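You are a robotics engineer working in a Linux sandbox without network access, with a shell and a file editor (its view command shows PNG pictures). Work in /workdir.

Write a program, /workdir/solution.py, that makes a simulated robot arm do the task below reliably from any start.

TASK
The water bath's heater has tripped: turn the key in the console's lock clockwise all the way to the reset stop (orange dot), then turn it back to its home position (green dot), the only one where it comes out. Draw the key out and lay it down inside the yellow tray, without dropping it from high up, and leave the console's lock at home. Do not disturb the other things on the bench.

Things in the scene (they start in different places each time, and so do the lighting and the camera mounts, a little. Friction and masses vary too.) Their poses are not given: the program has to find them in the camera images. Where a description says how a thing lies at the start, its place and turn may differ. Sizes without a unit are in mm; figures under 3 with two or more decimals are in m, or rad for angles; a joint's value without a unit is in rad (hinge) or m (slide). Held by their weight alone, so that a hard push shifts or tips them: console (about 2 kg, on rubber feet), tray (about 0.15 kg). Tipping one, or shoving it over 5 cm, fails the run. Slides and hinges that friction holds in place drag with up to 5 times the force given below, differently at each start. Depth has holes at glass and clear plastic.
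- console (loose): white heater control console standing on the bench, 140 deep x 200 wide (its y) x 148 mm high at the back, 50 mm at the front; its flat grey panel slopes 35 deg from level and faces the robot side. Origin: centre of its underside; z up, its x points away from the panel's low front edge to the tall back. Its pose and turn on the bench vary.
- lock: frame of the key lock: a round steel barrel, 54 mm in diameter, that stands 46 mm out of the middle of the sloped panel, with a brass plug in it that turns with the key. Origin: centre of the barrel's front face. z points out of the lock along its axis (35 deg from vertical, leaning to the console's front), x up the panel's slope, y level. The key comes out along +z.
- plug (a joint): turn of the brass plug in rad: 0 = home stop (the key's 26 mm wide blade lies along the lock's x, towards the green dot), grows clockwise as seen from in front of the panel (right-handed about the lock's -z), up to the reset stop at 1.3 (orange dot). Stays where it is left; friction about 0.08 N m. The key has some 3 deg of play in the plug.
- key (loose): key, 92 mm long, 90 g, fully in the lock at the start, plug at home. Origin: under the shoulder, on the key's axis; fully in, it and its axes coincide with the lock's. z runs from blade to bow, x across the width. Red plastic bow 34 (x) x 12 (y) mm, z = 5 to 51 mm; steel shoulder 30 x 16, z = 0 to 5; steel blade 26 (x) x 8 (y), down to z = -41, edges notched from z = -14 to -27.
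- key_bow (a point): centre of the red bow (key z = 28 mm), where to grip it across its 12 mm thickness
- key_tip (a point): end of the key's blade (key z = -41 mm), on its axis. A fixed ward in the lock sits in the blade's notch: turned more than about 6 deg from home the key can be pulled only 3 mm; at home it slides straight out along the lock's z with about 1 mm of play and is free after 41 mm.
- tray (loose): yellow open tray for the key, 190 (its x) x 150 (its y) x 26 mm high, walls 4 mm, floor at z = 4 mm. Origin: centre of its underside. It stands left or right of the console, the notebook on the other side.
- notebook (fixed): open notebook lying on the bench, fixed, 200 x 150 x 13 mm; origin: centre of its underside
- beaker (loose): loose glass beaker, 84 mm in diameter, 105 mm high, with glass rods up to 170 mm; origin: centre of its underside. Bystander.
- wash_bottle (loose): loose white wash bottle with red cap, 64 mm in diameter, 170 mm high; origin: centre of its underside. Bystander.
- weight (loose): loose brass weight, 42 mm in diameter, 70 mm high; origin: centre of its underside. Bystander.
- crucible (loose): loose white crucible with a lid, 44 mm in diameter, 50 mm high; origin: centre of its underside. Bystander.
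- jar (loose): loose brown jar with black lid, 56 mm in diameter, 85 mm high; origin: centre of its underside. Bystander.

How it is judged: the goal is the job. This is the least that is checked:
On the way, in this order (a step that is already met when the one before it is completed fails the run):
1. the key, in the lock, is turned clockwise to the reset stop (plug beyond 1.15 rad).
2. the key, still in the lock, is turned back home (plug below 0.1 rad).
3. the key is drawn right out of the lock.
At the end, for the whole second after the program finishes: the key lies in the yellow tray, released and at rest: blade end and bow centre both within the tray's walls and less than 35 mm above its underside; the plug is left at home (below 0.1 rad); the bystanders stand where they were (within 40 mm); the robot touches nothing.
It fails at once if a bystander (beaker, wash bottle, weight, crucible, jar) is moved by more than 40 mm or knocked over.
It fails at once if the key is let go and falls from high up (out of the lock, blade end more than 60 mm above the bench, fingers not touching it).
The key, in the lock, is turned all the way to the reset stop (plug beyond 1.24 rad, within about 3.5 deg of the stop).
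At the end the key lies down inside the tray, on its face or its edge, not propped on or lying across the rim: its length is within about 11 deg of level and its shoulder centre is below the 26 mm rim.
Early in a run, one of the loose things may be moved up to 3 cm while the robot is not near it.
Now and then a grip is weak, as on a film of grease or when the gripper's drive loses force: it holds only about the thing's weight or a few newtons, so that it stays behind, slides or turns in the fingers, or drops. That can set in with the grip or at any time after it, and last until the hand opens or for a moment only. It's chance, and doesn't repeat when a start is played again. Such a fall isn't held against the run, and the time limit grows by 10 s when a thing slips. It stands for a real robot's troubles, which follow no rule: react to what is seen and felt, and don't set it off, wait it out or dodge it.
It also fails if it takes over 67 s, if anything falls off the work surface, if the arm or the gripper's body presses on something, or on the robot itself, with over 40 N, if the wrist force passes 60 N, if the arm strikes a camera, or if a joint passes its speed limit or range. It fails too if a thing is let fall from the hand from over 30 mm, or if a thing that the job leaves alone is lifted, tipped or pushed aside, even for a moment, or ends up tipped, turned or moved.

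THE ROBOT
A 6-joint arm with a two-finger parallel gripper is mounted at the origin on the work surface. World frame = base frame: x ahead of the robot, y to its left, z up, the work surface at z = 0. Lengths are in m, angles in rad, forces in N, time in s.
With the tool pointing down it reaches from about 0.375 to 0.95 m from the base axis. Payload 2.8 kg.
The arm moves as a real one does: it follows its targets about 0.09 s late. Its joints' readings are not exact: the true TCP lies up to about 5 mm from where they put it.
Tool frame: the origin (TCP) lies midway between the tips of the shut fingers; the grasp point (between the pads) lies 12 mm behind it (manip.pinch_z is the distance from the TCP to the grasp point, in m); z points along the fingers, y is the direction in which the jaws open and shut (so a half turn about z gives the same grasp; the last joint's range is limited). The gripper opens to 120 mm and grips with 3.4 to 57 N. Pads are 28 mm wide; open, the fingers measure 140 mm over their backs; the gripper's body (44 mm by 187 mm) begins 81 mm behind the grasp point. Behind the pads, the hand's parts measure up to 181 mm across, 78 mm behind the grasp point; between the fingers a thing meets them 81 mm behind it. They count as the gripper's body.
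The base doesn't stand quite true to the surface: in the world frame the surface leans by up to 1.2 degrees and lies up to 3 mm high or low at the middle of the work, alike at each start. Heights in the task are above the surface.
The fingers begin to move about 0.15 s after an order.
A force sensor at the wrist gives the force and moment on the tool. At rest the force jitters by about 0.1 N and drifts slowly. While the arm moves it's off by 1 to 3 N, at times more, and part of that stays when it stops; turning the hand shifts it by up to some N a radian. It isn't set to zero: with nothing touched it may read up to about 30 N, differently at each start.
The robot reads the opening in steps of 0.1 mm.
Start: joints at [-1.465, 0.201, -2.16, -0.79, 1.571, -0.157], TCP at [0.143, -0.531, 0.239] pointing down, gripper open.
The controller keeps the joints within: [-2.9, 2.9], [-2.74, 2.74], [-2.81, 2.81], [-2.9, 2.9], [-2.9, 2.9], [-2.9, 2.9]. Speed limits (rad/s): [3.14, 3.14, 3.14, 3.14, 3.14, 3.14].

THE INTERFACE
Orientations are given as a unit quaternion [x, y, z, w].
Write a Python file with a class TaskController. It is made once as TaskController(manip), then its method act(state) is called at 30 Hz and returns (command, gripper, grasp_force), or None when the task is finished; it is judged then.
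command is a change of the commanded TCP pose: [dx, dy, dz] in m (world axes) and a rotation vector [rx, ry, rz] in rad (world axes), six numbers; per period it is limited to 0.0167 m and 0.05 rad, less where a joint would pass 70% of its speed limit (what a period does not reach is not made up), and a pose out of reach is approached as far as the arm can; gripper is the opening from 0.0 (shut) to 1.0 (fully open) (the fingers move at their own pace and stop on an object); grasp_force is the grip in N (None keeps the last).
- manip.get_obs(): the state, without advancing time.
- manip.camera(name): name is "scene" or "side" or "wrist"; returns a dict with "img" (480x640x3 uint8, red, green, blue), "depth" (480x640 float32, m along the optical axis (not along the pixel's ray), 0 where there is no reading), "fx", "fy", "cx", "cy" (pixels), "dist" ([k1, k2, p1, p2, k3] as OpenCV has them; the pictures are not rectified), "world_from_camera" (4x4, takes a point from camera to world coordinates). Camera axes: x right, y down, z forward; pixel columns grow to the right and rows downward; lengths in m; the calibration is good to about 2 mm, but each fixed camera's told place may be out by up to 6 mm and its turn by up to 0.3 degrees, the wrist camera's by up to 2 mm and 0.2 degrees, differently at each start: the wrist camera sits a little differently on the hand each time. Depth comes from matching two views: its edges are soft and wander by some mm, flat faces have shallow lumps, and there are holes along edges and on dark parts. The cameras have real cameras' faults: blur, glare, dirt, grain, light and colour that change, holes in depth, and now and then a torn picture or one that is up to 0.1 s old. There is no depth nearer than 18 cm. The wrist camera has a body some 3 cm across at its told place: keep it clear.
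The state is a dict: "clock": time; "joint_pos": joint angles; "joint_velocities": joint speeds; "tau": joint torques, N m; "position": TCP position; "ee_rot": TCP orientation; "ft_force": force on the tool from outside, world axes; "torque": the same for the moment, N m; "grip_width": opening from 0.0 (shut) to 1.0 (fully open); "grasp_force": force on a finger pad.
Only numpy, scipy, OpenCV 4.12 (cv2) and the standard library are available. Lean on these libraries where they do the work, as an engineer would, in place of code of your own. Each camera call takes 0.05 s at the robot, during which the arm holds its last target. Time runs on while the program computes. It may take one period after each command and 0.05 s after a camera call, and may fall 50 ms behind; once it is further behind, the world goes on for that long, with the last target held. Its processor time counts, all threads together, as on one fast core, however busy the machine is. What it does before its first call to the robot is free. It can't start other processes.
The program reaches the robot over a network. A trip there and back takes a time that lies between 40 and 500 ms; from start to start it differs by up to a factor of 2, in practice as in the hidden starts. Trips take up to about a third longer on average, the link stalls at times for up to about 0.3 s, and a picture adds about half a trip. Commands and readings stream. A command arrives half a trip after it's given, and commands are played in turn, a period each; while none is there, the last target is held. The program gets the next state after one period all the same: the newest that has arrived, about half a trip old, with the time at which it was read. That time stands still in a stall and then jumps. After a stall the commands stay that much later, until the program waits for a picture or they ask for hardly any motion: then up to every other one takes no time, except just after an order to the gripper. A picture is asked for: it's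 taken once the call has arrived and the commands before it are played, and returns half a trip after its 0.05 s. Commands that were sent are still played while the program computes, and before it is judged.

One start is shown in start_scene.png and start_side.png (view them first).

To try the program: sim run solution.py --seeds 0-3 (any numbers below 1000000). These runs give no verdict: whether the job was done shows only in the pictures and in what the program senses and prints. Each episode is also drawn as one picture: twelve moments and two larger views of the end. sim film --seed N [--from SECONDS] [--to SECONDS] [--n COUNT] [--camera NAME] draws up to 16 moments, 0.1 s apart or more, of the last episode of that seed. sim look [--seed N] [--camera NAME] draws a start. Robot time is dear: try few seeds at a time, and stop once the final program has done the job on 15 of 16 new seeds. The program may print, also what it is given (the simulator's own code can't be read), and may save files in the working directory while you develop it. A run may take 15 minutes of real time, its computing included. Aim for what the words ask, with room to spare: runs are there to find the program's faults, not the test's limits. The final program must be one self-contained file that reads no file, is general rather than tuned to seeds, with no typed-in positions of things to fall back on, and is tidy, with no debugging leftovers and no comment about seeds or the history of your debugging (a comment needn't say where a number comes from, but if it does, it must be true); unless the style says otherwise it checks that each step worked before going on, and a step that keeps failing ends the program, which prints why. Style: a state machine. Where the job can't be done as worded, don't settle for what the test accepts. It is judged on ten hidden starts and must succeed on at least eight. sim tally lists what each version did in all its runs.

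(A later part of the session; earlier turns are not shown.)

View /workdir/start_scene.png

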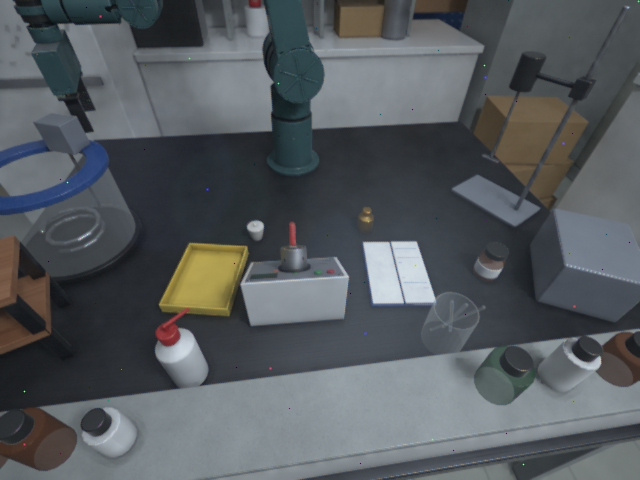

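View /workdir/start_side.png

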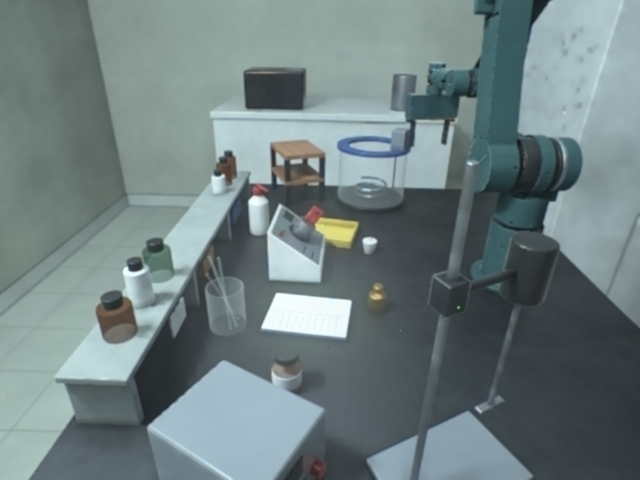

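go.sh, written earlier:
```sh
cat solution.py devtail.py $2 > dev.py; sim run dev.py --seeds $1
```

```bash
cd /workdir && md5sum solution.py && cat solution.py | sed -n 1,560p
```

```bash
cd /workdir && sed -n 560,1150p solution.py
```

```bash
cd /workdir && cat t6.py go.sh devtail.py tr.py; ls data | wc -l; sim tally
```

```text
fda9b7b8a9a11c3171a8df25e20d4672  solution.py
"""Reset the heater with the console's key, draw the key out and lay it in the yellow tray.

The controller is a state machine. Each state is a generator that yields one command per
period and returns the next state; a state that cannot confirm its result hands over to one
that looks again, and a state entered too often ends the program.

The key is turned with the hand on the lock's axis, feeling for both stops. It is then gripped
anew at a slant, so that it can be laid level while the hand stays high above the tray's rim.
"""
from collections import Counter, deque
from itertools import product

import cv2
import numpy as np
from scipy.optimize import least_squares
from scipy.spatial.transform import Rotation

DT = 1 / 30
X, Y, Z = np.eye(3)

# The things, from the task's description (m, rad).
PANEL_SLOPE = np.radians(35)
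BARREL_HEIGHT = 0.046
RESET_ANGLE = 1.3
BOW_CENTRE = np.array([0, 0, 0.028])
BOW_HALF = np.array([0.017, 0.006, 0.023])
BOW_THICKNESS = 2 * BOW_HALF[1]
KEY_TIP = np.array([0, 0, -0.041])
KEY_MIDDLE = np.array([0, 0, 0.005])
TRAY_HALF = np.array([0.095, 0.075])
TRAY_RIM = 0.026
TRAY_WALL = 0.004
BOW_CORNERS = np.array([(sx * x, sy * y, z) for sx, sy in product((-1, 1), repeat=2)
                        for x, y, z in ((0.0165, 0.0055, 0.005), (0.0165, 0.0055, 0.046), (0.014, 0.003, 0.051))])
TRAY_CORNERS = np.array(list(product((-TRAY_HALF[0], TRAY_HALF[0]), (-TRAY_HALF[1], TRAY_HALF[1]), (0, TRAY_RIM))))

# The robot.
STROKE = 0.120
REACH = (0.25, 0.80)                  # distances from the base at which things are looked for
HAND_LENGTH = 0.24                    # from the TCP back to the wrist
WRIST_MIN_REACH = 0.375
VIEW_POINT = np.array([0.015, 0, 0.085])   # where, in the tool frame, the wrist camera sees a thing well

# How the job is done.
TRAVEL_HEIGHT = 0.39
LOOK_PITCH = np.radians(10)
DRAW_SLANT = np.radians(78)           # between the hand and the key while it is drawn and carried
DRAW_LENGTH = 0.080
TIP_DOWN = np.radians(4)              # the blade dips this much as it is laid, which keeps the hand more upright
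GRIP_OFFSET = 0.004                   # of the slanted grip above the key's axis: keeps the finger tips off the floor
TURN_GRIP, CARRY_GRIP, SOFT_GRIP, PIVOT_GRIP = 35.0, 50.0, 6.0, 4.0
PLAY = 0.08                           # the hand turns this far beyond the plug before a stop is felt
MAX_DRAG = 0.4                        # the plug's friction at its worst
STOP_TORQUE = 0.18                    # above the plug's friction
PULL_LIMIT = 8.0
# Forces put up with before the hand gives way. While turning, all joints but the last stand still and
# their friction garbles small corrections, so those are left to the arm's own compliance.
CENTRING_SLACK, DRAW_SLACK, TURN_SLACK = 2.5, 4.0, 9.0
MAX_VISITS = 5
TIME_LIMIT = 67.0


class Failure(Exception):
    """The job cannot go on."""


# ---------------------------------------------------------------- geometry

class Pose:
    """A rigid transform; `a @ b` chains poses, `a(points)` maps points."""

    def __init__(self, p=(0, 0, 0), R=None):
        self.p = np.array(p, float)
        self.R = np.eye(3) if R is None else np.array(R, float)

    def __matmul__(self, other):
        return Pose(self(other.p), self.R @ other.R)

    def __call__(self, points):
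        return np.asarray(points) @ self.R.T + self.p

    def inv(self):
        return Pose(-self.R.T @ self.p, self.R.T)

    def shifted(self, offset):
        return Pose(self.p + offset, self.R)

    def towards(self, other, share):
        return Pose(self.p + share * (other.p - self.p), rot(share * rotvec(other.R @ self.R.T)) @ self.R)


def rot(vector):
    return Rotation.from_rotvec(vector).as_matrix()


def rotvec(matrix):
    return Rotation.from_matrix(matrix).as_rotvec()


def norm(v):
    return float(np.linalg.norm(v))


def unit(v):
    return v / norm(v)


def limited(v, size):
    return v * min(1.0, size / max(norm(v), 1e-12))


def axes(z, towards_x):
    """The rotation with this z axis whose x axis is nearest to `towards_x`."""
    z = unit(z)
    y = unit(np.cross(z, towards_x))
    return np.column_stack([np.cross(y, z), y, z])


def hand_down(yaw, pitch):
    """Tool orientation: camera side towards `yaw`, fingers swung from straight down that way by `pitch`."""
    return rot(yaw * Z) @ rot(-pitch * Y) @ rot(np.pi * X)


def bearing(v):
    return float(np.arctan2(v[1], v[0]))


def viewing(point, R):
    return Pose(point - R @ VIEW_POINT, R)


def overhead(spot):
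    """Tool orientation for looking down at `spot`; near the base the hand leans outwards."""
    return hand_down(bearing(spot), np.clip(3 * (norm(spot[:2]) - 0.42), -0.5, LOOK_PITCH))


def fit_plane(points, origin, normal, bands):
    """Refine a plane on the points within ever narrower bands. Returns origin, normal, support."""
    for band in bands:
        near = points[np.abs((points - origin) @ normal) < band]
        if len(near) < 50:
            return origin, normal, 0
        centre = near.mean(0)
        fitted = np.linalg.eigh(np.cov(near.T))[1][:, 0]
        normal = fitted * np.sign(fitted @ normal)
        origin = origin + normal * ((centre - origin) @ normal)
    return origin, normal, len(near)


def box_distance(points, centre, half):
    d = np.abs(points - centre) - half
    return np.linalg.norm(np.maximum(d, 0), axis=1) + np.minimum(d.max(1), 0)


def min_rectangle(points):
    """Centre and long direction of the least rectangle round plane points."""
    centre, (a, b), angle = cv2.minAreaRect((points[:, :2] * 1000).astype(np.float32))
    angle = np.radians(angle if a >= b else angle + 90)
    return np.array(centre) / 1000, np.array([np.cos(angle), np.sin(angle), 0])


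# ---------------------------------------------------------------- vision

class View:
    """One picture with its calibration."""

    def __init__(self, shot):
        self.rgb = cv2.GaussianBlur(cv2.medianBlur(shot["img"], 3), (0, 0), 0.8).astype(np.float32)
        self.depth = shot["depth"]
        self.K = np.array([[shot["fx"], 0, shot["cx"]], [0, shot["fy"], shot["cy"]], [0, 0, 1]])
        self.dist = np.asarray(shot["dist"], float)
        T = np.asarray(shot["world_from_camera"])
        self.pose = Pose(T[:3, 3], T[:3, :3])

    def rays(self, pixels):
        if not len(pixels):
            return np.empty((0, 3))
        flat = cv2.undistortPoints(np.asarray(pixels, float).reshape(-1, 1, 2), self.K, self.dist).reshape(-1, 2)
        return np.column_stack([flat, np.ones(len(flat))])

    def points(self, mask=True, stride=1):
        """World points of the masked pixels that have depth."""
        rows, cols = np.nonzero(((self.depth > 0) & mask)[::stride, ::stride])
        rows, cols = rows * stride, cols * stride
        return self.pose(self.rays(np.column_stack([cols, rows])) * self.depth[rows, cols, None])

    def on_plane(self, pixels, plane):
        """Where the pixels' rays meet the xy plane of the pose `plane`, in that frame."""
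        camera = plane.inv() @ self.pose
        rays = self.rays(pixels) @ camera.R.T
        return camera.p - rays * (camera.p[2] / rays[:, 2:])

    def red_blobs(self, min_area):
        r, g, b = cv2.split(self.rgb)
        redness = r - g - np.maximum(g - b, 0)
        # Glare pales parts of a red thing, so pale red counts where it has a strong red core.
        masks = self.blobs(redness, redness > 0.14 * r + 5, 0.35, min_area)
        return [mask for mask in masks if (redness[mask] > 0.24 * r[mask] + 4).sum() > mask.sum() / 6]

    def bows(self, near, radius):
        """Mask and middle of each red thing within `radius` of `near`, nearest first; split patches are joined."""
        found = []
        for mask in self.red_blobs(120):
            points = self.points(mask)
            if len(points) < 20:
                continue
            middle = np.median(points, axis=0)
            whole = next((bow for bow in found if norm(bow[1] - middle) < 0.04), None)
            if whole:
                whole[0] |= mask
                whole[1] = np.median(self.points(whole[0]), axis=0)
            elif norm(middle - near) < radius:
                found.append([mask, middle])
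        return sorted((bow for bow in found if bow[0].sum() > 400), key=lambda bow: norm(bow[1] - near))

    def yellow_blobs(self, min_area):
        r, g, b = cv2.split(self.rgb)
        yellowness = np.minimum(r, g) - b - 0.6 * np.abs(r - g)
        return self.blobs(yellowness, yellowness > 0.14 * g + 4, 0.2, min_area)

    @staticmethod
    def blobs(strength, seed, fringe, min_area):
        """Masks of the largest patches of `seed`, each trimmed of its faint, blurred fringe."""
        seed = cv2.morphologyEx(seed.astype(np.uint8), cv2.MORPH_CLOSE, np.ones((3, 3), np.uint8))
        _, labels, stats, _ = cv2.connectedComponentsWithStats(seed)
        areas = stats[1:, cv2.CC_STAT_AREA]
        masks = [labels == i + 1 for i in np.argsort(-areas)[:16] if areas[i] >= min_area]
        return [mask & (strength > fringe * np.median(strength[mask])) for mask in masks]

    def outline(self, mask):
        """The mask's edge pixels that lie on its convex hull and clear of the picture's border."""
        contours, _ = cv2.findContours(mask.astype(np.uint8), cv2.RETR_EXTERNAL, cv2.CHAIN_APPROX_NONE)
        if not contours:
            return np.empty((0, 2))
        edge = np.vstack(contours).reshape(-1, 2).astype(float)
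        inside = (edge > 1).all(1) & (edge < np.array(mask.shape[::-1]) - 2).all(1)
        edge = edge[inside & (hull_distance(edge, edge) > -2.5)]
        return edge[::max(1, len(edge) // 120)]

    def fit(self, mask, corners, guess, free, surface=None):
        """Fit a convex thing's pose to the mask's outline and, given `surface`, to its depth.

        `free` lists the degrees of freedom (x, y, z, rx, ry, rz in the thing's frame) to vary;
        `surface` is the thing's box (centre, half sizes). Returns the pose and its mean misfit in pixels.
        """
        edge = self.outline(mask)
        if len(edge) < 20:
            return guess, np.inf
        edge = self.rays(edge)[:, :2] * self.K[0, 0]
        solid = self.points(cv2.erode(mask.astype(np.uint8), np.ones((7, 7), np.uint8)) > 0) if surface else []
        solid = solid[::max(1, len(solid) // 60)]
        to_camera = self.pose.inv()
        pivot = corners.mean(0)

        def pose_of(values):
            step = np.zeros(6)
            step[free] = values
            turn = rot(step[3:] / 30)
            return guess @ Pose(step[:3] / 1000 + pivot - turn @ pivot, turn)

        def misfit(values):
            pose = pose_of(values)
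            seen = to_camera(pose(corners))
            errors = hull_distance(edge, seen[:, :2] / seen[:, 2:] * self.K[0, 0])
            if len(solid):
                errors = np.r_[errors, 1200 * box_distance(pose.inv()(solid), *surface)]
            return errors

        result = least_squares(misfit, np.zeros(len(free)), loss="soft_l1", max_nfev=25, ftol=1e-3)
        return pose_of(result.x), float(np.abs(result.fun).mean())


def hull_distance(points, corners):
    """Signed distance (positive outside) from plane points to the sides of the corners' convex hull."""
    hull = corners[cv2.convexHull(corners.astype(np.float32), returnPoints=False).ravel()]
    if len(hull) < 3:
        return np.zeros(len(points))
    sides = np.roll(hull, -1, axis=0) - hull
    normals = sides[:, ::-1] * [1, -1] / np.linalg.norm(sides, axis=1, keepdims=True)
    return (points @ normals.T - (hull * normals).sum(1)).max(1)


def within_reach(points):
    distance = np.hypot(points[..., 0], points[..., 1])
    return (distance > REACH[0]) & (distance < REACH[1]) & (points[..., 0] > 0)


def find_bench(cloud):
    origin, normal, support = fit_plane(cloud[within_reach(cloud)], np.zeros(3), Z, (0.02, 0.008, 0.004, 0.003))
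    return Pose(origin, axes(normal, X)) if support else None


def find_lock(view, cloud, bench):
    """Rough pose of the lock: under the red patch that has a sloped panel round it."""
    best, best_support = None, 60
    for mask in view.red_blobs(25):
        points = view.points(mask)
        if len(points) < 8:
            continue
        bow = np.median(points, axis=0)
        if not within_reach(bow) or not 0.11 < bench.inv()(bow)[2] < 0.21:
            continue
        near = cloud[np.linalg.norm(cloud - bow, axis=1) < 0.15]
        for yaw in bearing(bow) + np.radians(np.arange(-70, 71, 4)):
            R = bench.R @ rot(yaw * Z) @ rot(-PANEL_SLOPE * Y)
            panel = Pose(bow - R[:, 2] * (BOW_CENTRE[2] + BARREL_HEIGHT), R)
            local = panel.inv()(near)
            local = local[(np.abs(local) < [0.075, 0.09, 0.025]).all(1) & (np.hypot(local[:, 0], local[:, 1]) > 0.035)]
            counts, edges = np.histogram(local[:, 2], bins=25, range=(-0.025, 0.025))
            counts = np.convolve(counts, np.ones(3), "same")
            if counts.max() > best_support:
                best_support = counts.max()
                best = panel @ Pose(Z * (edges[counts.argmax()] + 0.001 + BARREL_HEIGHT))
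    return best


def measure_lock(view, guess, bench):
    """From a close view: the lock's pose, and the key's turn and how far it stands out. None if unsure."""
    bows = view.bows(guess(BOW_CENTRE), 0.07)
    if not bows:
        return None
    mask, bow = bows[0]
    cloud = view.points(stride=3)
    normal = guess.R[:, 2]
    origin = bow - normal * (BOW_CENTRE[2] + BARREL_HEIGHT)
    for bands in ((0.03, 0.012, 0.005), (0.004, 0.002)):
        radius = np.linalg.norm(np.cross(cloud - origin, normal), axis=1)
        origin, normal, support = fit_plane(cloud[(radius > 0.04) & (radius < 0.08)], origin, normal, bands)
    up = bench.R[:, 2]
    if support < 400 or abs(np.arccos(normal @ up) - PANEL_SLOPE) > np.radians(3):
        return None
    face = Pose(origin + normal * BARREL_HEIGHT, axes(normal, up))
    local = face.inv()(cloud)
    on_face = (np.hypot(local[:, 0], local[:, 1]) < 0.025) & (np.abs(local[:, 2]) < 0.004)
    if on_face.sum() > 30:
        face = face @ Pose(Z * np.median(local[on_face, 2]))
    fits = [view.fit(mask, BOW_CORNERS, face @ Pose(R=rot(-turn * Z)), [0, 1, 2, 5], (BOW_CENTRE, BOW_HALF))
            for turn in (0.1, 0.9)]
    key, misfit = min(fits, key=lambda fit: fit[1])
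    if misfit > 3:
        return None
    key = face.inv() @ key
    out = key.p[2] if key.p[2] > 0.004 else 0.0
    return centre_on_plug(view, face @ Pose(key.p * [1, 1, 0])), -bearing(key.R[:, 0]), out


def centre_on_plug(view, lock):
    """Shift the lock's pose on to the middle of the brass plug, if that shows well: the key leans in its play."""
    r, g, b = cv2.split(view.rgb)
    rows, cols = np.nonzero((g - b > 0.2 * g + 3) & (r > g) & (r < 1.9 * g))
    near = np.linalg.norm(view.on_plane(np.column_stack([cols, rows]), lock), axis=1) < 0.028
    if near.sum() < 300:
        return lock
    mask = np.zeros(r.shape, bool)
    mask[rows[near], cols[near]] = True
    edge = view.on_plane(view.outline(mask), lock)[:, :2] * 1000
    if len(edge) < 40:
        return lock
    circle = least_squares(lambda c: np.linalg.norm(edge - c[:2], axis=1) - c[2], [0, 0, 22],
                           loss="cauchy", f_scale=0.5)
    sound = norm(circle.x[:2]) < 5 and np.median(np.abs(circle.fun)) < 0.7
    return lock @ Pose([*circle.x[:2] / 1000, 0]) if sound else lock


def find_tray(view, bench):
    """Pose of the tray, its x axis pointing away from the robot. None if unsure."""
    parts = []
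    for mask in view.yellow_blobs(400):
        points = view.points(mask, stride=2)
        if len(points) > 50:
            middle = np.median(points, axis=0)
            if within_reach(middle) and abs(bench.inv()(middle)[2]) < TRAY_RIM:
                parts.append((mask, points, middle))
    # The hand and the key may cut the tray's patch into several.
    parts = [part for part in parts if norm(part[2] - parts[0][2]) < 0.13 and part[0].sum() > parts[0][0].sum() / 6]
    if not parts:
        return None
    mask = np.any([part[0] for part in parts], axis=0)
    heights = bench.inv()(np.vstack([part[1] for part in parts]))[:, 2] - TRAY_WALL
    # The floor is the level most points share; where glare has robbed it of depth, the bench stands in.
    floor = heights[np.abs(heights - np.median(heights)) < 0.004]
    base = bench @ Pose(Z * (np.median(floor) if len(floor) > len(heights) / 2 else 0))
    edge = view.outline(mask)
    if len(edge) < 20:
        return None
    centre, along = min_rectangle(view.on_plane(edge, base @ Pose(Z * TRAY_RIM)))
    guesses = [base @ Pose([*centre, 0], axes(Z, x if x[:2] @ centre > 0 else -x)) for x in (along, np.cross(Z, along))]
    tray, misfit = min((view.fit(mask, TRAY_CORNERS, guess, [0, 1, 5]) for guess in guesses), key=lambda fit: fit[1])
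    return tray if misfit * norm(tray.p - view.pose.p) / view.K[0, 0] < 0.008 else None


def bow_in_hand(view):
    """First and last picture row of the bow between the fingers, or None."""
    column, row = view.K[:2, 2].astype(int)
    counts = sum((mask[:, column - 35:column + 35].sum(1) for mask in view.red_blobs(200)), np.zeros(len(view.rgb)))
    rows = np.nonzero(counts > 14)[0]
    rows = rows[rows > row - 20]
    return rows[[0, -1]] if len(rows) > 20 else None


def blade_shows(view, key):
    """Whether something other than the yellow tray is seen where this key's blade should end."""
    seen = view.pose.inv()(key(KEY_TIP + Z * 0.005 + upper_axis(key) * [0.013, 0.004, 0]))
    column, row = (view.K @ seen / seen[2])[:2].astype(int)
    yellow = sum((mask[row:row + 6, column - 25:column + 25] for mask in view.yellow_blobs(400)), np.zeros(1))
    return yellow.size <= 1 or (yellow == 0).all(0).sum() > 10


def loose_red_spots(view, bench, lock):
    """(amount of red, middle) of each patch that may be the fallen key's bow."""
    spots = []
    for mask in view.red_blobs(15):
        points = view.points(mask)
        if len(points) < 6:
            continue
        spot = np.median(points, axis=0)
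        area = mask.sum() * (norm(spot - view.pose.p) / view.K[0, 0]) ** 2
        r, g, _ = view.rgb[mask].mean(0)
        ceiling = 0.19 if norm((spot - lock.p)[:2]) < 0.09 else 0.06
        if within_reach(spot) and bench.inv()(spot)[2] < ceiling and 2.5e-4 < area < 3e-3 and r - g > 18:
            spots.append((area * (r - g) / r, spot))
    return spots


def measure_loose_key(view, near, bench):
    """From a close view: the pose of the key lying about `near`. None if unsure."""
    cloud = view.points(stride=2)
    for mask, middle in view.bows(near, 0.12):
        points = view.points(cv2.erode(mask.astype(np.uint8), np.ones((5, 5), np.uint8)) > 0)
        edge = view.outline(mask)
        if len(points) < 40 or len(edge) < 20 or (view.depth[mask] > 0).mean() < 0.6:
            continue
        _, facing, _ = fit_plane(points, middle, bench.R[:, 2], (0.03, 0.004, 0.002))
        fits = []
        # On its face the bow's tilt is that of the red plane; on its edge it can only tilt lengthwise.
        for on_face, up in ((True, facing), (False, bench.R[:, 2])):
            top = Pose(middle, axes(up, X))
            centre, along = min_rectangle(view.on_plane(edge, top))
            along = top.R @ along
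            R = axes(along, np.cross(up, along) if on_face else up)
            guess = Pose(top([*centre, -BOW_HALF[1 if on_face else 0]]) - R @ BOW_CENTRE, R)
            free = [0, 1, 2, 4] if on_face else [0, 1, 2, 3, 4]
            fits.append(view.fit(mask, BOW_CORNERS, guess, free, (BOW_CENTRE, BOW_HALF)))
        key, misfit = min(fits, key=lambda fit: fit[1])
        if misfit > 3:
            continue
        around = cloud[np.linalg.norm(cloud - middle, axis=1) < 0.1]
        ends = [key, key @ Pose(2 * BOW_CENTRE, rot(np.pi * X))]
        votes = [blade_votes(around, end) for end in ends]
        if max(votes) > 30 and max(votes) > 1.5 * min(votes):
            return ends[int(np.argmax(votes))]
    return None


def upper_axis(key):
    """Of the key's x and y axes and their opposites, the one that points most nearly up (key frame)."""
    return max((X, -X, Y, -Y), key=lambda axis: (key.R @ axis)[2])


def blade_votes(cloud, key):
    """How many more points lie where the upper side of this key's blade would be than lie beside it."""
    up = upper_axis(key)
    top = up * [0.013, 0.004, 0] + Z * -0.02
    half = np.where(np.abs(up) > 0, 0.005, [0.012, 0.006, 0.02])
    local = key.inv()(cloud)
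    left, on, right = ((box_distance(local, top + side * np.cross(up, Z), half) < 0).sum() for side in (-0.03, 0, 0.03))
    return on - min(left, right)


def lies_in_tray(key, tray):
    key = tray.inv() @ key
    ends = key([KEY_TIP, BOW_CENTRE + Z * BOW_HALF[2]])
    inside = (np.abs(ends[:, :2]) < TRAY_HALF - TRAY_WALL).all()
    return inside and abs(key.R[2, 2]) < np.sin(np.radians(10)) and key.p[2] < TRAY_RIM


def body_clearance(cloud, hand):
    """Room between the points (bar a few strays) and the gripper's body and camera on their way in to `hand`."""
    local = hand.inv()(cloud)
    distances = np.minimum(box_distance(local, [0, 0, -0.22], [0.025, 0.094, 0.13]),
                           box_distance(local, [0.083, 0, -0.245], [0.02, 0.02, 0.105]))
    return np.partition(distances, 5)[5] if len(distances) > 5 else np.inf


def finger_clashes(cloud, hand, opening):
    """How many points the open fingers would sweep on their way in to `hand`."""
    local = hand.inv()(cloud)
    local[:, 1] = np.abs(local[:, 1])
    return int((box_distance(local, [0, opening / 2 + 0.005, -0.08], [0.014, 0.005, 0.075]) < 0.002).sum())


# ---------------------------------------------------------------- controller

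class TaskController:
    def __init__(self, manip):
        self.manip = manip
        self.pinch = Z * manip.pinch_z
        self.machine = self.run()
        self.state = None
        self.target = None                 # commanded TCP pose
        self.opening = STROKE
        self.grip_force = TURN_GRIP
        self.wrenches = deque(maxlen=12)
        self.zero = np.zeros(6)            # the force sensor's reading with nothing touched
        self.give = np.zeros(3)            # how far the hand has given way to forces
        self.visits = Counter()

        self.bench = self.lock = self.tray = None
        self.tall_things = None            # points of everything that the gripper's body might meet
        self.key_turn = self.key_out = 0.0
        self.reset_done = self.at_home = self.key_drawn = self.key_laid = False
        self.hand_on_key = None            # tool pose in the key's frame
        self.rest = None                   # orientation in which to lay the key, its length along x
        self.place = Pose()                # where in the tray to lay it
        self.held_width = None
        self.held_rows = None
        self.key_shifted = False
        self.loose_key = None
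        self.surroundings = None           # points round the loose key

    def act(self, state):
        self.state = state
        self.wrenches.append(np.r_[state["ft_force"], state["torque"]])
        if self.target is None:
            self.target = self.measured()
        wanted = next(self.machine, None)
        if wanted is None:
            return None
        step = limited(wanted.p - self.target.p, 0.016)
        turn = limited(rotvec(wanted.R @ self.target.R.T), 0.048)
        self.target = Pose(self.target.p + step, rot(turn) @ self.target.R)
        return np.r_[step, turn], self.opening / STROKE, self.grip_force

    def run(self):
        state = self.survey
        try:
            while state:
                self.visits[state.__name__] += 1
                if self.visits[state.__name__] > MAX_VISITS:
                    raise Failure(f"{state.__name__} keeps failing")
                self.say(state.__name__)
                state = yield from state()
            self.say("done: the lock is reset and at home, and the key lies in the tray")
        except Failure as failure:
            self.say(f"giving up: {failure}")

    def say(self, text):
        print(f"{self.state['clock']:5.1f} s  {text}")

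    # ---- senses

    def measured(self):
        return Pose(self.state["position"], Rotation.from_quat(self.state["ee_rot"]).as_matrix())

    def width(self):
        return self.state["grip_width"] * STROKE

    def wrench(self, samples=3):
        return np.mean(list(self.wrenches)[-samples:], axis=0) - self.zero
```

```text

    def tare(self):
        self.zero = self.zero + self.wrench(6)

    def look(self, camera):
        return View(self.manip.camera(camera))

    def grip_is_firm(self):
        return abs(self.width() - self.held_width) < 0.002 and self.state["grasp_force"] > 0.8 * self.grip_force

    def key_is_lost(self):
        return self.width() < 0.004

    def key_has_shifted(self, over_tray=False):
        """Compare the key in the hand with the picture taken when it was gripped."""
        for _ in range(2):
            view = self.look("wrist")
            rows = bow_in_hand(view)
            same = rows is not None and self.held_rows is not None and np.abs(rows - self.held_rows).max() < 9
            if same and (not over_tray or blade_shows(view, self.measured() @ self.hand_on_key.inv())):
                return False
        return True

    # ---- motions: each yields the TCP poses to command

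    def wait(self, seconds):
        for _ in range(round(seconds / DT)):
            yield self.target

    def follow(self, path, seconds, stop=None):
        """Run smoothly along path(0..1). Returns True if `stop` cut the motion short."""
        steps = max(round(seconds / DT), 8)
        for i in range(1, steps + 1):
            if stop and stop():
                return True
            yield path(0.5 - 0.5 * np.cos(np.pi * i / steps))
        return False

    def duration(self, goal, speed, spin=0.8):
        return np.pi / 2 * max(norm(goal.p - self.target.p) / speed, norm(rotvec(goal.R @ self.target.R.T)) / spin)

    def move(self, goal, speed=0.25, stop=None):
        start = self.target
        return (yield from self.follow(lambda u: start.towards(goal, u), self.duration(goal, speed), stop))

    def swing(self, goal, speed=0.35):
        """Move round the base rather than straight, climbing early or coming down late."""
        start = self.target

        def path(u):
            radius = (1 - u) * norm(start.p[:2]) + u * norm(goal.p[:2])
            angle = (1 - u) * bearing(start.p) + u * bearing(goal.p)
            rise = u ** 3 if goal.p[2] < start.p[2] else 1 - (1 - u) ** 3
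            height = start.p[2] + rise * (goal.p[2] - start.p[2])
            return Pose([radius * np.cos(angle), radius * np.sin(angle), height], start.towards(goal, u).R)

        yield from self.follow(path, self.duration(goal, speed))

    def settle(self):
        """Wait until the arm stands still."""
        recent = deque(maxlen=7)
        yield from self.wait(0.2)
        for _ in range(45):
            recent.append(np.r_[self.state["clock"], self.state["joint_pos"]])
            spread = np.ptp(recent, axis=0)
            if spread[0] > 0.15 and spread[1:].max() < 0.002:
                return
            yield self.target

    def arrive(self, goal, speed=0.25):
        """Move to `goal`, and make up for whatever part of the commands the arm did not carry out."""
        for _ in range(2):
            yield from self.move(goal, speed)
            yield from self.settle()
            actual = self.measured()
            if norm(actual.p - goal.p) < 0.0015 and norm(rotvec(actual.R @ goal.R.T)) < 0.006:
                return
            self.target = actual
        if norm(actual.p - goal.p) > 0.02:
            raise Failure("the arm cannot reach its goal")

    def giving_way(self, pose, slack, along=None):
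        """`pose`, shifted little by little to shed any force beyond `slack` (only that `along` an axis, if given)."""
        force = self.wrench()[:3]
        if along is not None:
            force = along * (force @ along)
        excess = force - limited(force, slack)
        self.give = limited(self.give + limited(0.0006 * excess, 0.008) * DT, 0.008)
        return pose.shifted(self.give)

    def close_on(self, pose, thickness, force):
        """Shut the fingers gently, letting the hand centre itself, then grip. True if they hold `thickness`."""
        self.opening, self.grip_force = 0.0, SOFT_GRIP
        widths = deque(maxlen=5)
        for i in range(45):
            widths.append(self.width())
            if i > 10 and np.ptp(widths) < 0.0003 and widths[-1] < thickness + 0.008:
                break
            yield self.giving_way(pose, CENTRING_SLACK, along=pose.R[:, 1])
        self.grip_force = force
        for i in range(30):
            self.held_width = self.width()
            if i > 12 and abs(self.held_width - thickness) < 0.002 and self.grip_is_firm():
                return True
            yield self.giving_way(pose, CENTRING_SLACK, along=pose.R[:, 1])
        return False

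    def grip(self, pose, thickness, force):
        """Grip where the hand stands, opening and trying once more if the grip is poor. True if it holds."""
        self.tare()
        for _ in range(2):
            if (yield from self.close_on(pose, thickness, force)):
                return True
            self.say("the grip is poor")
            yield from self.open_to(thickness + 0.018)
        return False

    def open_to(self, opening):
        self.opening = opening
        for _ in range(60):
            if self.width() > opening - 0.006:
                return
            yield self.target
        raise Failure("the fingers do not open")

    def bow_grip(self, slant):
        """Tool pose in the key's frame: jaws across the bow, the hand swung towards the key's +x by `slant`."""
        R = rot(slant * Y) @ rot(np.pi * X)
        return Pose(BOW_CENTRE + X * GRIP_OFFSET * np.sin(slant) + R @ self.pinch, R)

    def key_in_lock(self, turn, out=0.0):
        return self.lock @ Pose(Z * out, rot(-turn * Z))

    def turning_pose(self):
        return self.key_in_lock(self.key_turn) @ self.bow_grip(0)

    def lock_view(self, pitch=LOOK_PITCH):
        return viewing(self.lock(BOW_CENTRE), hand_down(bearing(self.lock.R[:, 0]), pitch))

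    def turn_to_stop(self, sense, stop):
        """Turn the key until it is felt to meet the stop expected at the angle `stop`.

        Returns None if it did, or else the state in which to recover.
        """
        start, speed = self.key_turn, 0.0
        drag = deque([MAX_DRAG], maxlen=20)
        while sense * (self.key_turn - stop) < 0.2:
            if not self.grip_is_firm():
                self.say("the grip gave way")
                return self.renew_grip
            turned = -bearing(self.lock.R.T @ self.measured().R[:, 0])
            near_stop = sense * (stop - turned) < 0.055
            torque = sense * self.wrench()[3:] @ self.lock.R[:, 2]
            if norm(self.wrench()[:3]) > 15 or (torque > 1.0 and not near_stop):
                self.say("the key binds")
                return self.let_go_in_lock
            if near_stop:
                if torque > np.median(drag) + STOP_TORQUE:
                    self.say(f"stop felt with the hand turned to {turned:.2f} rad")
                    self.key_turn = turned - sense * 0.02
                    return None
            elif abs(turned - start) > 3 * PLAY:
                drag.append(torque)
            speed = min(speed + 1.5 * DT, np.clip(2.5 * (sense * (stop - self.key_turn) - 0.015), 0.06, 0.6))
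            self.key_turn += sense * speed * DT
            if self.wrench()[2] < -1.5:
                # Press rather than pull: the console's feet need its weight to withstand the turning.
                self.give = self.give - Z * 0.008 * DT
            yield self.giving_way(self.turning_pose(), TURN_SLACK)
        self.say("no stop was felt")
        return self.let_go_in_lock

    def lower(self, bottom, speed, touch):
        """Go straight down until the hand is pushed up by `touch`, at most to the height `bottom`."""
        while self.target.p[2] > bottom:
            if self.wrench()[2] > touch:
                yield self.target.shifted(Z * speed * 0.15)
                return True
            yield self.target.shifted(-Z * speed * DT)
        return False

    # ---- states

    def survey(self):
        """Find the bench, the lock and the tray with the fixed cameras, and bring the hand over."""
        self.opening = 0.07
        yield from self.rise(TRAVEL_HEIGHT)
        views = [self.look("scene"), self.look("side")]
        clouds = [view.points(stride=2) for view in views]
        self.bench = find_bench(clouds[0][::4])
        if self.bench is None:
            return self.survey
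        cloud = np.vstack(clouds)
        self.lock = find_lock(views[0], cloud, self.bench) or find_lock(views[1], cloud, self.bench)
        self.tray = find_tray(views[0], self.bench) or find_tray(views[1], self.bench)
        if self.lock is None or self.tray is None:
            yield from self.wait(0.2)
            return self.survey
        self.tall_things = cloud[(cloud[:, 2] > 0.06) & (cloud[:, 2] < 0.35) & within_reach(cloud)]
        yield from self.swing(self.lock_view())
        return self.look_at_lock

    def look_at_lock(self):
        """Measure the lock and its key from close by, until two pictures agree."""
        yield from self.open_to(0.07)
        previous = None
        # A change of viewpoint gets round glare.
        for attempt, pitch in enumerate(LOOK_PITCH + np.array([0, 0, 0, -0.25, -0.25, 0.15, 0.15])):
            if attempt == 0 or norm(self.lock_view(pitch).p - self.target.p) > 0.014:
                yield from self.arrive(self.lock_view(pitch))
            found = measure_lock(self.look("wrist"), self.lock, self.bench)
            yield self.target
            if found is None:
                continue
            self.lock, self.key_turn, self.key_out = found
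            if previous and norm(previous[0].p - self.lock.p) < 0.0015 and abs(previous[1] - self.key_turn) < 0.08:
                self.lock = previous[0].towards(self.lock, 0.5)
                self.key_turn = float(np.clip((previous[1] + self.key_turn) / 2, 0, RESET_ANGLE))
                free = self.key_out > 0.008 or (self.at_home and self.key_turn < 0.15)
                if self.reset_done and free:
                    self.key_turn = 0.0
                    return self.grip_to_draw
                return self.grip_to_turn
            previous = found
        self.say("no key is seen in the lock")
        return self.find_key if self.key_drawn else self.survey

    def let_go_in_lock(self):
        """Open the hand and back it off the key, to look at it again."""
        yield from self.open_to(0.05)
        yield from self.move(self.target.shifted(Z * 0.04))
        return self.look_at_lock

    def grip_to_turn(self):
        """Come in along the lock's axis and grip the bow."""
        grip = self.turning_pose()
        self.opening = 0.04
        before = Pose(grip.p + self.lock.R[:, 2] * 0.04, rot(self.lock.R[:, 1] * 0.25) @ grip.R)
        yield from self.move(before, speed=0.12)
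        yield from self.arrive(grip, speed=0.07)
        self.give = np.zeros(3)
        return (yield from self.take_hold())

    def renew_grip(self):
        """Open and grip again on the spot; the flat pads square the key up."""
        yield from self.open_to(0.035)
        self.key_turn = float(np.clip(self.key_turn, 0, RESET_ANGLE))
        yield from self.move(self.turning_pose().shifted(self.give))
        yield from self.settle()
        return (yield from self.take_hold())

    def take_hold(self):
        if not (yield from self.grip(self.turning_pose(), BOW_THICKNESS, TURN_GRIP)):
            return self.let_go_in_lock
        return self.turn_home if self.reset_done else self.turn_to_reset

    def turn_to_reset(self):
        recovery = yield from self.turn_to_stop(+1, RESET_ANGLE + PLAY)
        self.reset_done = recovery is None
        return recovery or self.turn_home

    def turn_home(self):
        recovery = yield from self.turn_to_stop(-1, -PLAY)
        if recovery:
            return recovery
        self.at_home = True
        # Ease off the stop, into the middle of the key's play.
        self.key_turn += PLAY - 0.02
        yield from self.move(self.turning_pose().shifted(self.give))
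        yield from self.wait(0.2)
        # The key has shown the hand where, sideways, the lock really is.
        self.lock = self.lock @ Pose(Y * self.lock.inv()(self.state["position"]))
        self.key_out = 0.0
        return self.grip_to_draw

    def grip_to_draw(self):
        """Swing the open fingers round the bow to the slanted grip."""
        yield from self.open_to(0.04)
        self.tray = find_tray(self.look("scene"), self.bench) or self.tray
        self.hand_on_key = self.bow_grip(DRAW_SLANT)
        self.rest = rot(TIP_DOWN * Y) @ axes(-X, Z)
        grip = self.key_in_lock(self.key_turn, self.key_out) @ self.hand_on_key
        start, lift = self.target, self.lock.R[:, 2] * 0.008
        yield from self.follow(lambda u: start.towards(grip, u).shifted(lift * np.sin(np.pi * u)),
                               self.duration(grip, 0.1))
        yield from self.arrive(grip)
        self.give = np.zeros(3)
        if not (yield from self.grip(grip, BOW_THICKNESS, CARRY_GRIP)):
            return self.let_go_in_lock
        self.held_rows = bow_in_hand(self.look("wrist"))
        return self.draw

    def slide_key(self, out, top_speed):
        """Slide the held key along the lock's axis to `out`. False if it sticks or the grip gives way."""
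        sense = np.sign(out - self.key_out)
        speed = 0.0
        while sense * (out - self.key_out) > 1e-4:
            if -sense * self.wrench()[:3] @ self.lock.R[:, 2] > PULL_LIMIT or (sense > 0 and not self.grip_is_firm()):
                return False
            near_ward = self.key_out < 0.007
            speed = min(speed + 0.15 * DT, 0.008 if near_ward else top_speed, 0.006 + 4 * abs(out - self.key_out))
            self.key_out += sense * speed * DT
            yield self.giving_way(self.key_in_lock(self.key_turn, self.key_out) @ self.hand_on_key, DRAW_SLACK)
        return True

    def draw(self):
        """Pull the key half way, see that it has come along, then pull it clear."""
        came = yield from self.slide_key(max(self.key_out, 0.025), 0.03)
        if not came and self.grip_is_firm():
            self.at_home = False
        # If only the picture keeps objecting, pull on: the fingers will tell whether they hold the key.
        if came and (self.visits["draw"] > 2 or not self.key_has_shifted()):
            self.key_drawn = True
            came = yield from self.slide_key(DRAW_LENGTH, 0.06)
            if came or self.key_out > -KEY_TIP[2]:
                yield from self.slide_clear()
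                if not self.key_is_lost():
                    return self.carry
        self.say("the key did not come along")
        if not self.key_is_lost():
            yield from self.slide_key(0.0, 0.03)
        return self.let_go_in_lock

    def slide_clear(self):
        """Finish the pull, however the grip holds: past the blade's length there is no going back in."""
        if self.key_out < DRAW_LENGTH - 0.001:
            clear = self.key_in_lock(self.key_turn, DRAW_LENGTH) @ self.hand_on_key
            yield from self.move(clear.shifted(self.give), speed=0.08)

    def laying_pose(self, place):
        """Tool pose with the held key resting on the tray's floor, its middle at `place`."""
        lowest = (BOW_CORNERS @ self.rest.T)[:, 2].min()
        middle = self.rest @ KEY_MIDDLE
        return self.tray @ place @ Pose([-middle[0], -middle[1], TRAY_WALL - lowest], self.rest) @ self.hand_on_key

    def choose_place(self):
        """The middle of the tray, unless the gripper's body has more room beside it or turned a little."""
        near = self.tall_things[np.linalg.norm((self.tall_things - self.tray.p)[:, :2], axis=1) < 0.2]
        places = [Pose(Y * side, rot(yaw * Z)) for yaw, side in product((0, 0.5, -0.5), (0, 0.022, -0.022))]
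        self.place = max(places, key=lambda place: min(body_clearance(near, self.laying_pose(place)), 0.035))

    def carry(self):
        """Bring the key over the tray, coming down only at the end, and measure the tray afresh."""
        self.choose_place()
        over = self.laying_pose(self.place).shifted(Z * 0.11)
        start = self.target

        def path(u):
            pose = start.towards(over, u)
            return pose.shifted(Z * (start.p[2] - pose.p[2]) * (1 - u ** 7))

        if (yield from self.follow(path, self.duration(over, 0.3), self.key_is_lost)):
            return self.find_key
        yield from self.arrive(over)
        for camera in ("wrist", "wrist", "scene", "side"):
            tray = find_tray(self.look(camera), self.bench)
            if tray:
                self.tray = tray if tray.R[:, 0] @ self.tray.R[:, 0] > 0 else tray @ Pose(R=rot(np.pi * Z))
                self.key_shifted = self.key_has_shifted(over_tray=True)
                yield self.target
                return self.find_key if self.key_is_lost() else self.lay_down
        return self.carry

    def lay_down(self):
        """Lower the key until it is felt to touch the tray's floor, and let go."""
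        goal = self.laying_pose(self.place)
        blade = (self.tray @ self.place).R @ self.rest @ -Z
        blade = unit(blade * [1, 1, 0])
        clearance, speed = 0.010, 0.009
        if self.key_shifted:
            self.say("the key has shifted in the fingers")
            goal = goal.shifted(blade * 0.025)
            clearance, speed = 0.08, 0.018
        self.tare()
        yield from self.move(goal.shifted(Z * clearance), 0.1, lambda: self.wrench()[2] > 5 or self.key_is_lost())
        yield from self.settle()
        for _ in range(4):
            if self.wrench()[2] < 4:
                break
            yield from self.move(self.target.shifted(Z * 0.008))
            yield from self.settle()
        self.tare()
        touched = not self.key_is_lost() and (yield from self.lower(goal.p[2] - 0.02, speed, 2.0))
        if self.key_is_lost():
            return self.find_key
        if not touched:
            self.say("the tray's floor was not felt")
            yield from self.move(goal.shifted(Z * 0.11))
            return self.carry
        if self.target.p[2] > goal.p[2] + 0.009:
            yield from self.tip_over(goal.p[2], blade)
        yield from self.open_to(self.held_width + 0.03)
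        self.key_laid = True
        yield from self.move(self.target.shifted(Z * 0.05), speed=0.15)
        return self.check_tray

    def tip_over(self, bottom, blade):
        """The key rests on its tip: grip it lightly and swing the hand back and down round the tip."""
        self.say("the key hangs down; laying it over")
        self.grip_force = PIVOT_GRIP
        lying = BOW_HALF[0] + GRIP_OFFSET
        height = self.target.p[2] - bottom + lying
        length = norm(BOW_CENTRE - KEY_TIP)
        if height > 0.75 * length:
            # It may be standing upright: first draw the grip over the corner of the blade's flat end.
            length = height
            yield from self.move(self.target.shifted(-blade * 0.014 - Z * 0.001), speed=0.04)
        start = self.target
        first, last = np.arcsin(height / length), np.arcsin(lying / length)

        def path(u):
            # Once the key leans far enough its tip slides, and the hand need only go down.
            angle = first + u * (last - first)
            back = length * max(0.0, min(np.cos(angle), 0.62) - np.cos(first))
            return start.shifted(Z * (length * np.sin(angle) - height) - blade * back)

        yield from self.follow(path, 0.4 + 1.5 * (first - last), lambda: self.wrench()[2] > 20)
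        yield from self.settle()

    def view_of(self, spot):
        """A pose from which the wrist camera sees `spot` well, with the hand clear of tall things."""
        near = self.tall_things[np.linalg.norm((self.tall_things - spot)[:, :2], axis=1) < 0.3]
        poses = []
        for side, yaw in product((0, 0.04, -0.04), (0, 0.6, -0.6, 1.2, -1.2)):
            pose = viewing(spot, rot(yaw * Z) @ overhead(spot)) @ Pose(Y * side)
            height = 0.19 if norm((pose.p - self.lock.p)[:2]) < 0.16 else 0.14
            poses.append(Pose([*pose.p[:2], max(pose.p[2], height)], pose.R))
        return max(poses, key=lambda pose: min(body_clearance(near, pose), 0.04))

    def rise(self, height):
        if self.target.p[2] < height - 0.005:
            yield from self.move(Pose([*self.target.p[:2], height], self.target.R))

    def inspect(self, spot, pose):
        """Look from `pose`, then from higher up, at the key lying about `spot`. True if its pose was found."""
        self.opening = 0.11
        for lift in (0.0, 0.04):
            yield from self.arrive(pose.shifted(Z * lift))
            for _ in range(2):
                view = self.look("wrist")
                self.loose_key = measure_loose_key(view, spot, self.bench)
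                yield self.target
                if self.loose_key:
                    self.surroundings = view.points(stride=3)
                    if self.by_tray(spot):
                        self.tray = find_tray(view, self.bench) or self.tray
                    return True
        return False

    def by_tray(self, point):
        return (np.abs(self.tray.inv()(point)[:2]) < TRAY_HALF + 0.01).all()

    def check_tray(self):
        """Look whether the key lies as it should."""
        over = Pose([*self.target.p[:2], self.tray.p[2] + 0.125], self.target.R)
        if not (yield from self.inspect(self.tray.p, over)):
            return self.find_key
        return None if lies_in_tray(self.loose_key, self.tray) else self.pick_up

    def find_key(self):
        """The key is not where it should be: look for it with all the cameras."""
        if self.key_laid and self.state["clock"] > TIME_LIMIT - 14:
            raise Failure("the key was laid in the tray, but there is no time left to confirm that by sight")
        self.opening = 0.11
        yield from self.rise(0.22)
        if self.visits["find_key"] > 1:
            share = (0.5, 0.0, 0.8)[self.visits["find_key"] % 3]
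            spot = self.lock.towards(self.tray, share).p * [0.9, 0.9, 0]
            yield from self.swing(Pose(spot + Z * 0.28, overhead(spot)))
        yield from self.settle()
        seen = [found for camera in ("wrist", "scene", "side")
                for found in loose_red_spots(self.look(camera), self.bench, self.lock)]
        spots = []
        for _, spot in sorted(seen, key=lambda found: -found[0]):
            near_route = min(norm(spot - self.lock.towards(self.tray, u).p) for u in (0, 0.5, 1)) < 0.25
            if near_route and all(norm(spot - other) > 0.04 for other in spots):
                spots.append(spot)
        for spot in spots[:2]:
            if norm(spot - self.lock(BOW_CENTRE + Z * 0.015)) < 0.03:
                yield from self.rise(0.22)
                yield from self.swing(self.lock_view())
                return self.look_at_lock
            pose = self.view_of(spot)
            yield from self.rise(0.22)
            yield from self.swing(Pose([*pose.p[:2], max(pose.p[2], 0.2)], pose.R))
            if (yield from self.inspect(spot, pose)):
                return None if lies_in_tray(self.loose_key, self.tray) else self.pick_up
        return self.find_key

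    def choose_grip(self, up, outward, opening):
        """Of the grips from above on the lying key's bow, the plainest that has room. In the key's frame."""
        key = self.loose_key
        seen = np.vstack([self.surroundings, self.look("scene").points(stride=2)])
        cloud = np.vstack([seen[seen[:, 2] < self.target.p[2] - 0.01], self.tall_things])
        cloud = cloud[np.linalg.norm(cloud - key.p, axis=1) < 0.22]
        close = cloud[np.linalg.norm(cloud - key(BOW_CENTRE), axis=1) < 0.11]
        cloud = cloud[cloud[:, 2] > 0.04]

        def trouble(grip):
            hand = key @ grip
            cramped = max(0.0, WRIST_MIN_REACH - norm(hand(-Z * HAND_LENGTH)[:2]))
            return (finger_clashes(close, hand, opening) // 10 + 1000 * max(0.0, 0.01 - body_clearance(cloud, hand))
                    + 200 * cramped)

        depth = min(abs(up @ BOW_HALF), 0.01) - 0.002
        upright = axes(-up, outward)
        grips = [Pose(BOW_CENTRE + Z * along + up * (0.014 * abs(np.sin(pitch)) - depth), upright @ rot(pitch * Y))
                 for pitch, along in product((0, 0.3, -0.3, 0.6, -0.6), (-0.006, 0.008))]
        return min(grips, key=trouble)

    def pick_up(self):
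        """Take the lying key by its bow."""
        key = self.loose_key
        self.key_laid = False
        up = upper_axis(key)
        thickness = 2 * abs(np.cross(up, Z) @ BOW_HALF)
        self.opening = opening = thickness + 0.018
        outward = 1 if key.R[:2, 2] @ key.p[:2] > 0 else -1
        self.rest = axes(X * outward, Z) @ axes(Z, up).T
        grip = key @ self.choose_grip(up, Z * outward, opening)
        above = grip @ Pose(-Z * 0.05)
        yield from self.arrive(Pose([*above.p[:2], max(above.p[2], 0.19)], grip.R))
        self.tare()
        for goal, speed in ((above, 0.12), (grip, 0.045)):
            if (yield from self.move(goal, speed, stop=lambda: norm(self.wrench()[:3]) > 6)):
                yield from self.move(self.measured() @ Pose(-Z * 0.002))
                break
        yield from self.settle()
        self.give = np.zeros(3)
        self.hand_on_key = key.inv() @ self.target
        held = norm(self.target.p - grip.p) < 0.008 and (yield from self.grip(self.target, thickness, CARRY_GRIP))
        if not held:
            self.say("the key was not gripped")
            yield from self.open_to(opening)
            yield from self.move(above)
            yield from self.rise(0.19)
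            seen = yield from self.inspect(key.p, self.view_of(key(BOW_CENTRE)))
            return self.pick_up if seen else self.find_key
        self.held_rows = bow_in_hand(self.look("wrist"))
        yield from self.move(above, speed=0.15)
        yield from self.rise(0.2)
        return self.find_key if self.key_is_lost() else self.carry
```

```text
import pickle,sys,glob
from solution import *
np.set_printoptions(precision=3,suppress=True,linewidth=160)
for f in sys.argv[1:] or glob.glob('data/run_*.pkl'):
    log,pics=pickle.load(open(f,'rb'));vs=[View(p[3]) for p in pics[:2]];cl=[v.points(stride=2) for v in vs];b=find_bench(cl[0][::4]);c=np.vstack(cl)
    L=Pose(*pics[-1][4][1])
    print(f,[l and ((l.p-L.p).round(3).tolist(),round(np.degrees(bearing(l.R[:,0])-bearing(L.R[:,0])))) for l in [find_lock(v,c,b) for v in vs]],[find_tray(v,b) is not None for v in vs],[loose_red_spots(v,b,L) for v in vs])
cat solution.py devtail.py $2 > dev.py; sim run dev.py --seeds $1

import pickle, os, time
_Base = TaskController
class TaskController(_Base):
    def __init__(s, m):
        super().__init__(m); s.log=[]; s.pics=[]; s.cur=''
        s.name='data/run_%s.pkl'%os.urandom(3).hex(); print('LOG',s.name)
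    def say(s,t):
        super().say(t)
        if ' ' not in t: s.cur=t
        if t=='look_at_lock': print('   lock',s.lock.p.round(4),round(np.degrees(bearing(s.lock.R[:,0])),1),'tray',s.tray.p.round(3),round(np.degrees(bearing(s.tray.R[:,0])),1))
        if t in('grip_to_turn','turn_to_reset','turn_home','grip_to_draw','draw','carry'): print('   lock',s.lock.p.round(4),'turn %.3f out %.4f'%(s.key_turn,s.key_out),'give',(s.give*1e3).round(1),'w %.4f'%s.width(),'q',np.round(s.state['joint_pos'],2))
        if t=='lay_down': print('   place',s.place.p,rotvec(s.place.R).round(2),'q',np.round(s.state['joint_pos'],2))
        if t=='pick_up': k=s.loose_key; print('   loose key',k.p.round(3),k.R[:,2].round(2),upper_axis(k))
        if t.startswith('done'): k=s.tray.inv()@s.loose_key; print('   key in tray',k.p.round(3),'tilt %.1f'%np.degrees(np.arcsin(k.R[2,2])),upper_axis(k))
    def look(s,c):
        shot=s.manip.camera(c); s.pics.append((s.cur,c,s.state['clock'],shot,[None if x is None else (x.p,x.R) for x in (s.bench,s.lock,s.tray)])); return View(shot)
    def act(s,st):
        try: r=super().act(st)
        except Exception:
            import traceback; print(traceback.format_exc()); r=None
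        s.log.append(dict(st,cur=s.cur,tp=s.target.p,tR=s.target.R,zero=s.zero,give=s.give,turn=s.key_turn,out=s.key_out,lockR=s.lock.R if s.lock else np.eye(3),op=s.opening,gf=s.grip_force))
        if r is None: pickle.dump((s.log,s.pics[:2]+s.pics[2:][-20:]),open(s.name,'wb'))
        return r
from util import *
import sys
log,pics=pickle.load(open(sys.argv[1],'rb'));k=int(sys.argv[2])
for i,l in enumerate(log):
    if l['cur'] in sys.argv[3:] and i%k==0:
        R=l['lockR'];w=np.r_[l['ft_force'],l['torque']]-l['zero'];dr=(Rot.from_quat(l['ee_rot'])*Rot.from_matrix(l['tR']).inv()).as_rotvec()
        print('%.2f %s t%.3f lag%.3f o%.3f z%.4f'%(l['clock'],l['cur'][:9],l['turn'],dr@R[:,2],l['out'],l['position'][2]),'F',(w[:3]@R).round(1),'Fz%.1f'%w[2],'T',(w[3:]@R).round(2),'give',(l['give']@R*1e3).round(1),'e',((l['position']-l['tp'])@R*1e3).round(1),'w%.1f g%.1f'%(l['grip_width']*120,l['grasp_force']))
20
versions 1-8: 13 runs
version 9, dev_11.py: 1 runs, on seeds 11; peak wrist force 9 N, highest fall 83 mm, largest shift of a thing to be left alone 4 mm
version 10, dev_12.py: 1 runs, on seeds 12; peak wrist force 12 N, highest fall 0 mm, largest shift of a thing to be left alone 0 mm
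version 11, dev_13.py: 1 runs, on seeds 13; peak wrist force 10 N, highest fall 0 mm, largest shift of a thing to be left alone 0 mm
version 12, dev_12.py: 1 runs, on seeds 12; peak wrist force 8 N, highest fall 0 mm, largest shift of a thing to be left alone 0 mm
version 13, dev_14.py: 1 runs, on seeds 14; peak wrist force 11 N, highest fall 0 mm, largest shift of a thing to be left alone 0 mm
version 14, dev_12.py: 1 runs, on seeds 12; peak wrist force 11 N, highest fall 1 mm, largest shift of a thing to be left alone 0 mm
version 15, dev_14.py: 1 runs, on seeds 14; peak wrist force 20 N, highest fall 0 mm, largest shift of a thing to be left alone 0 mm
version 16, solution.py: 10 runs, on seeds 100-109; peak wrist force 12 N, highest fall 0 mm, largest shift of a thing to be left alone 0 mm
version 17, dev.py: 1 runs, on seeds 105; peak wrist force 9 N, highest fall 0 mm, largest shift of a thing to be left alone 0 mm
version 18, dev.py: 2 runs, on seeds 5,105; peak wrist force 11 N, highest fall 0 mm, largest shift of a thing to be left alone 0 mm
version 19, dev.py: 1 runs, on seeds 105; peak wrist force 12 N, highest fall 0 mm, largest shift of a thing to be left alone 0 mm
version 20, solution.py as it stands: 16 runs, on seeds 200-215; peak wrist force 21 N, highest fall 0 mm, largest shift of a thing to be left alone 0 mm
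```

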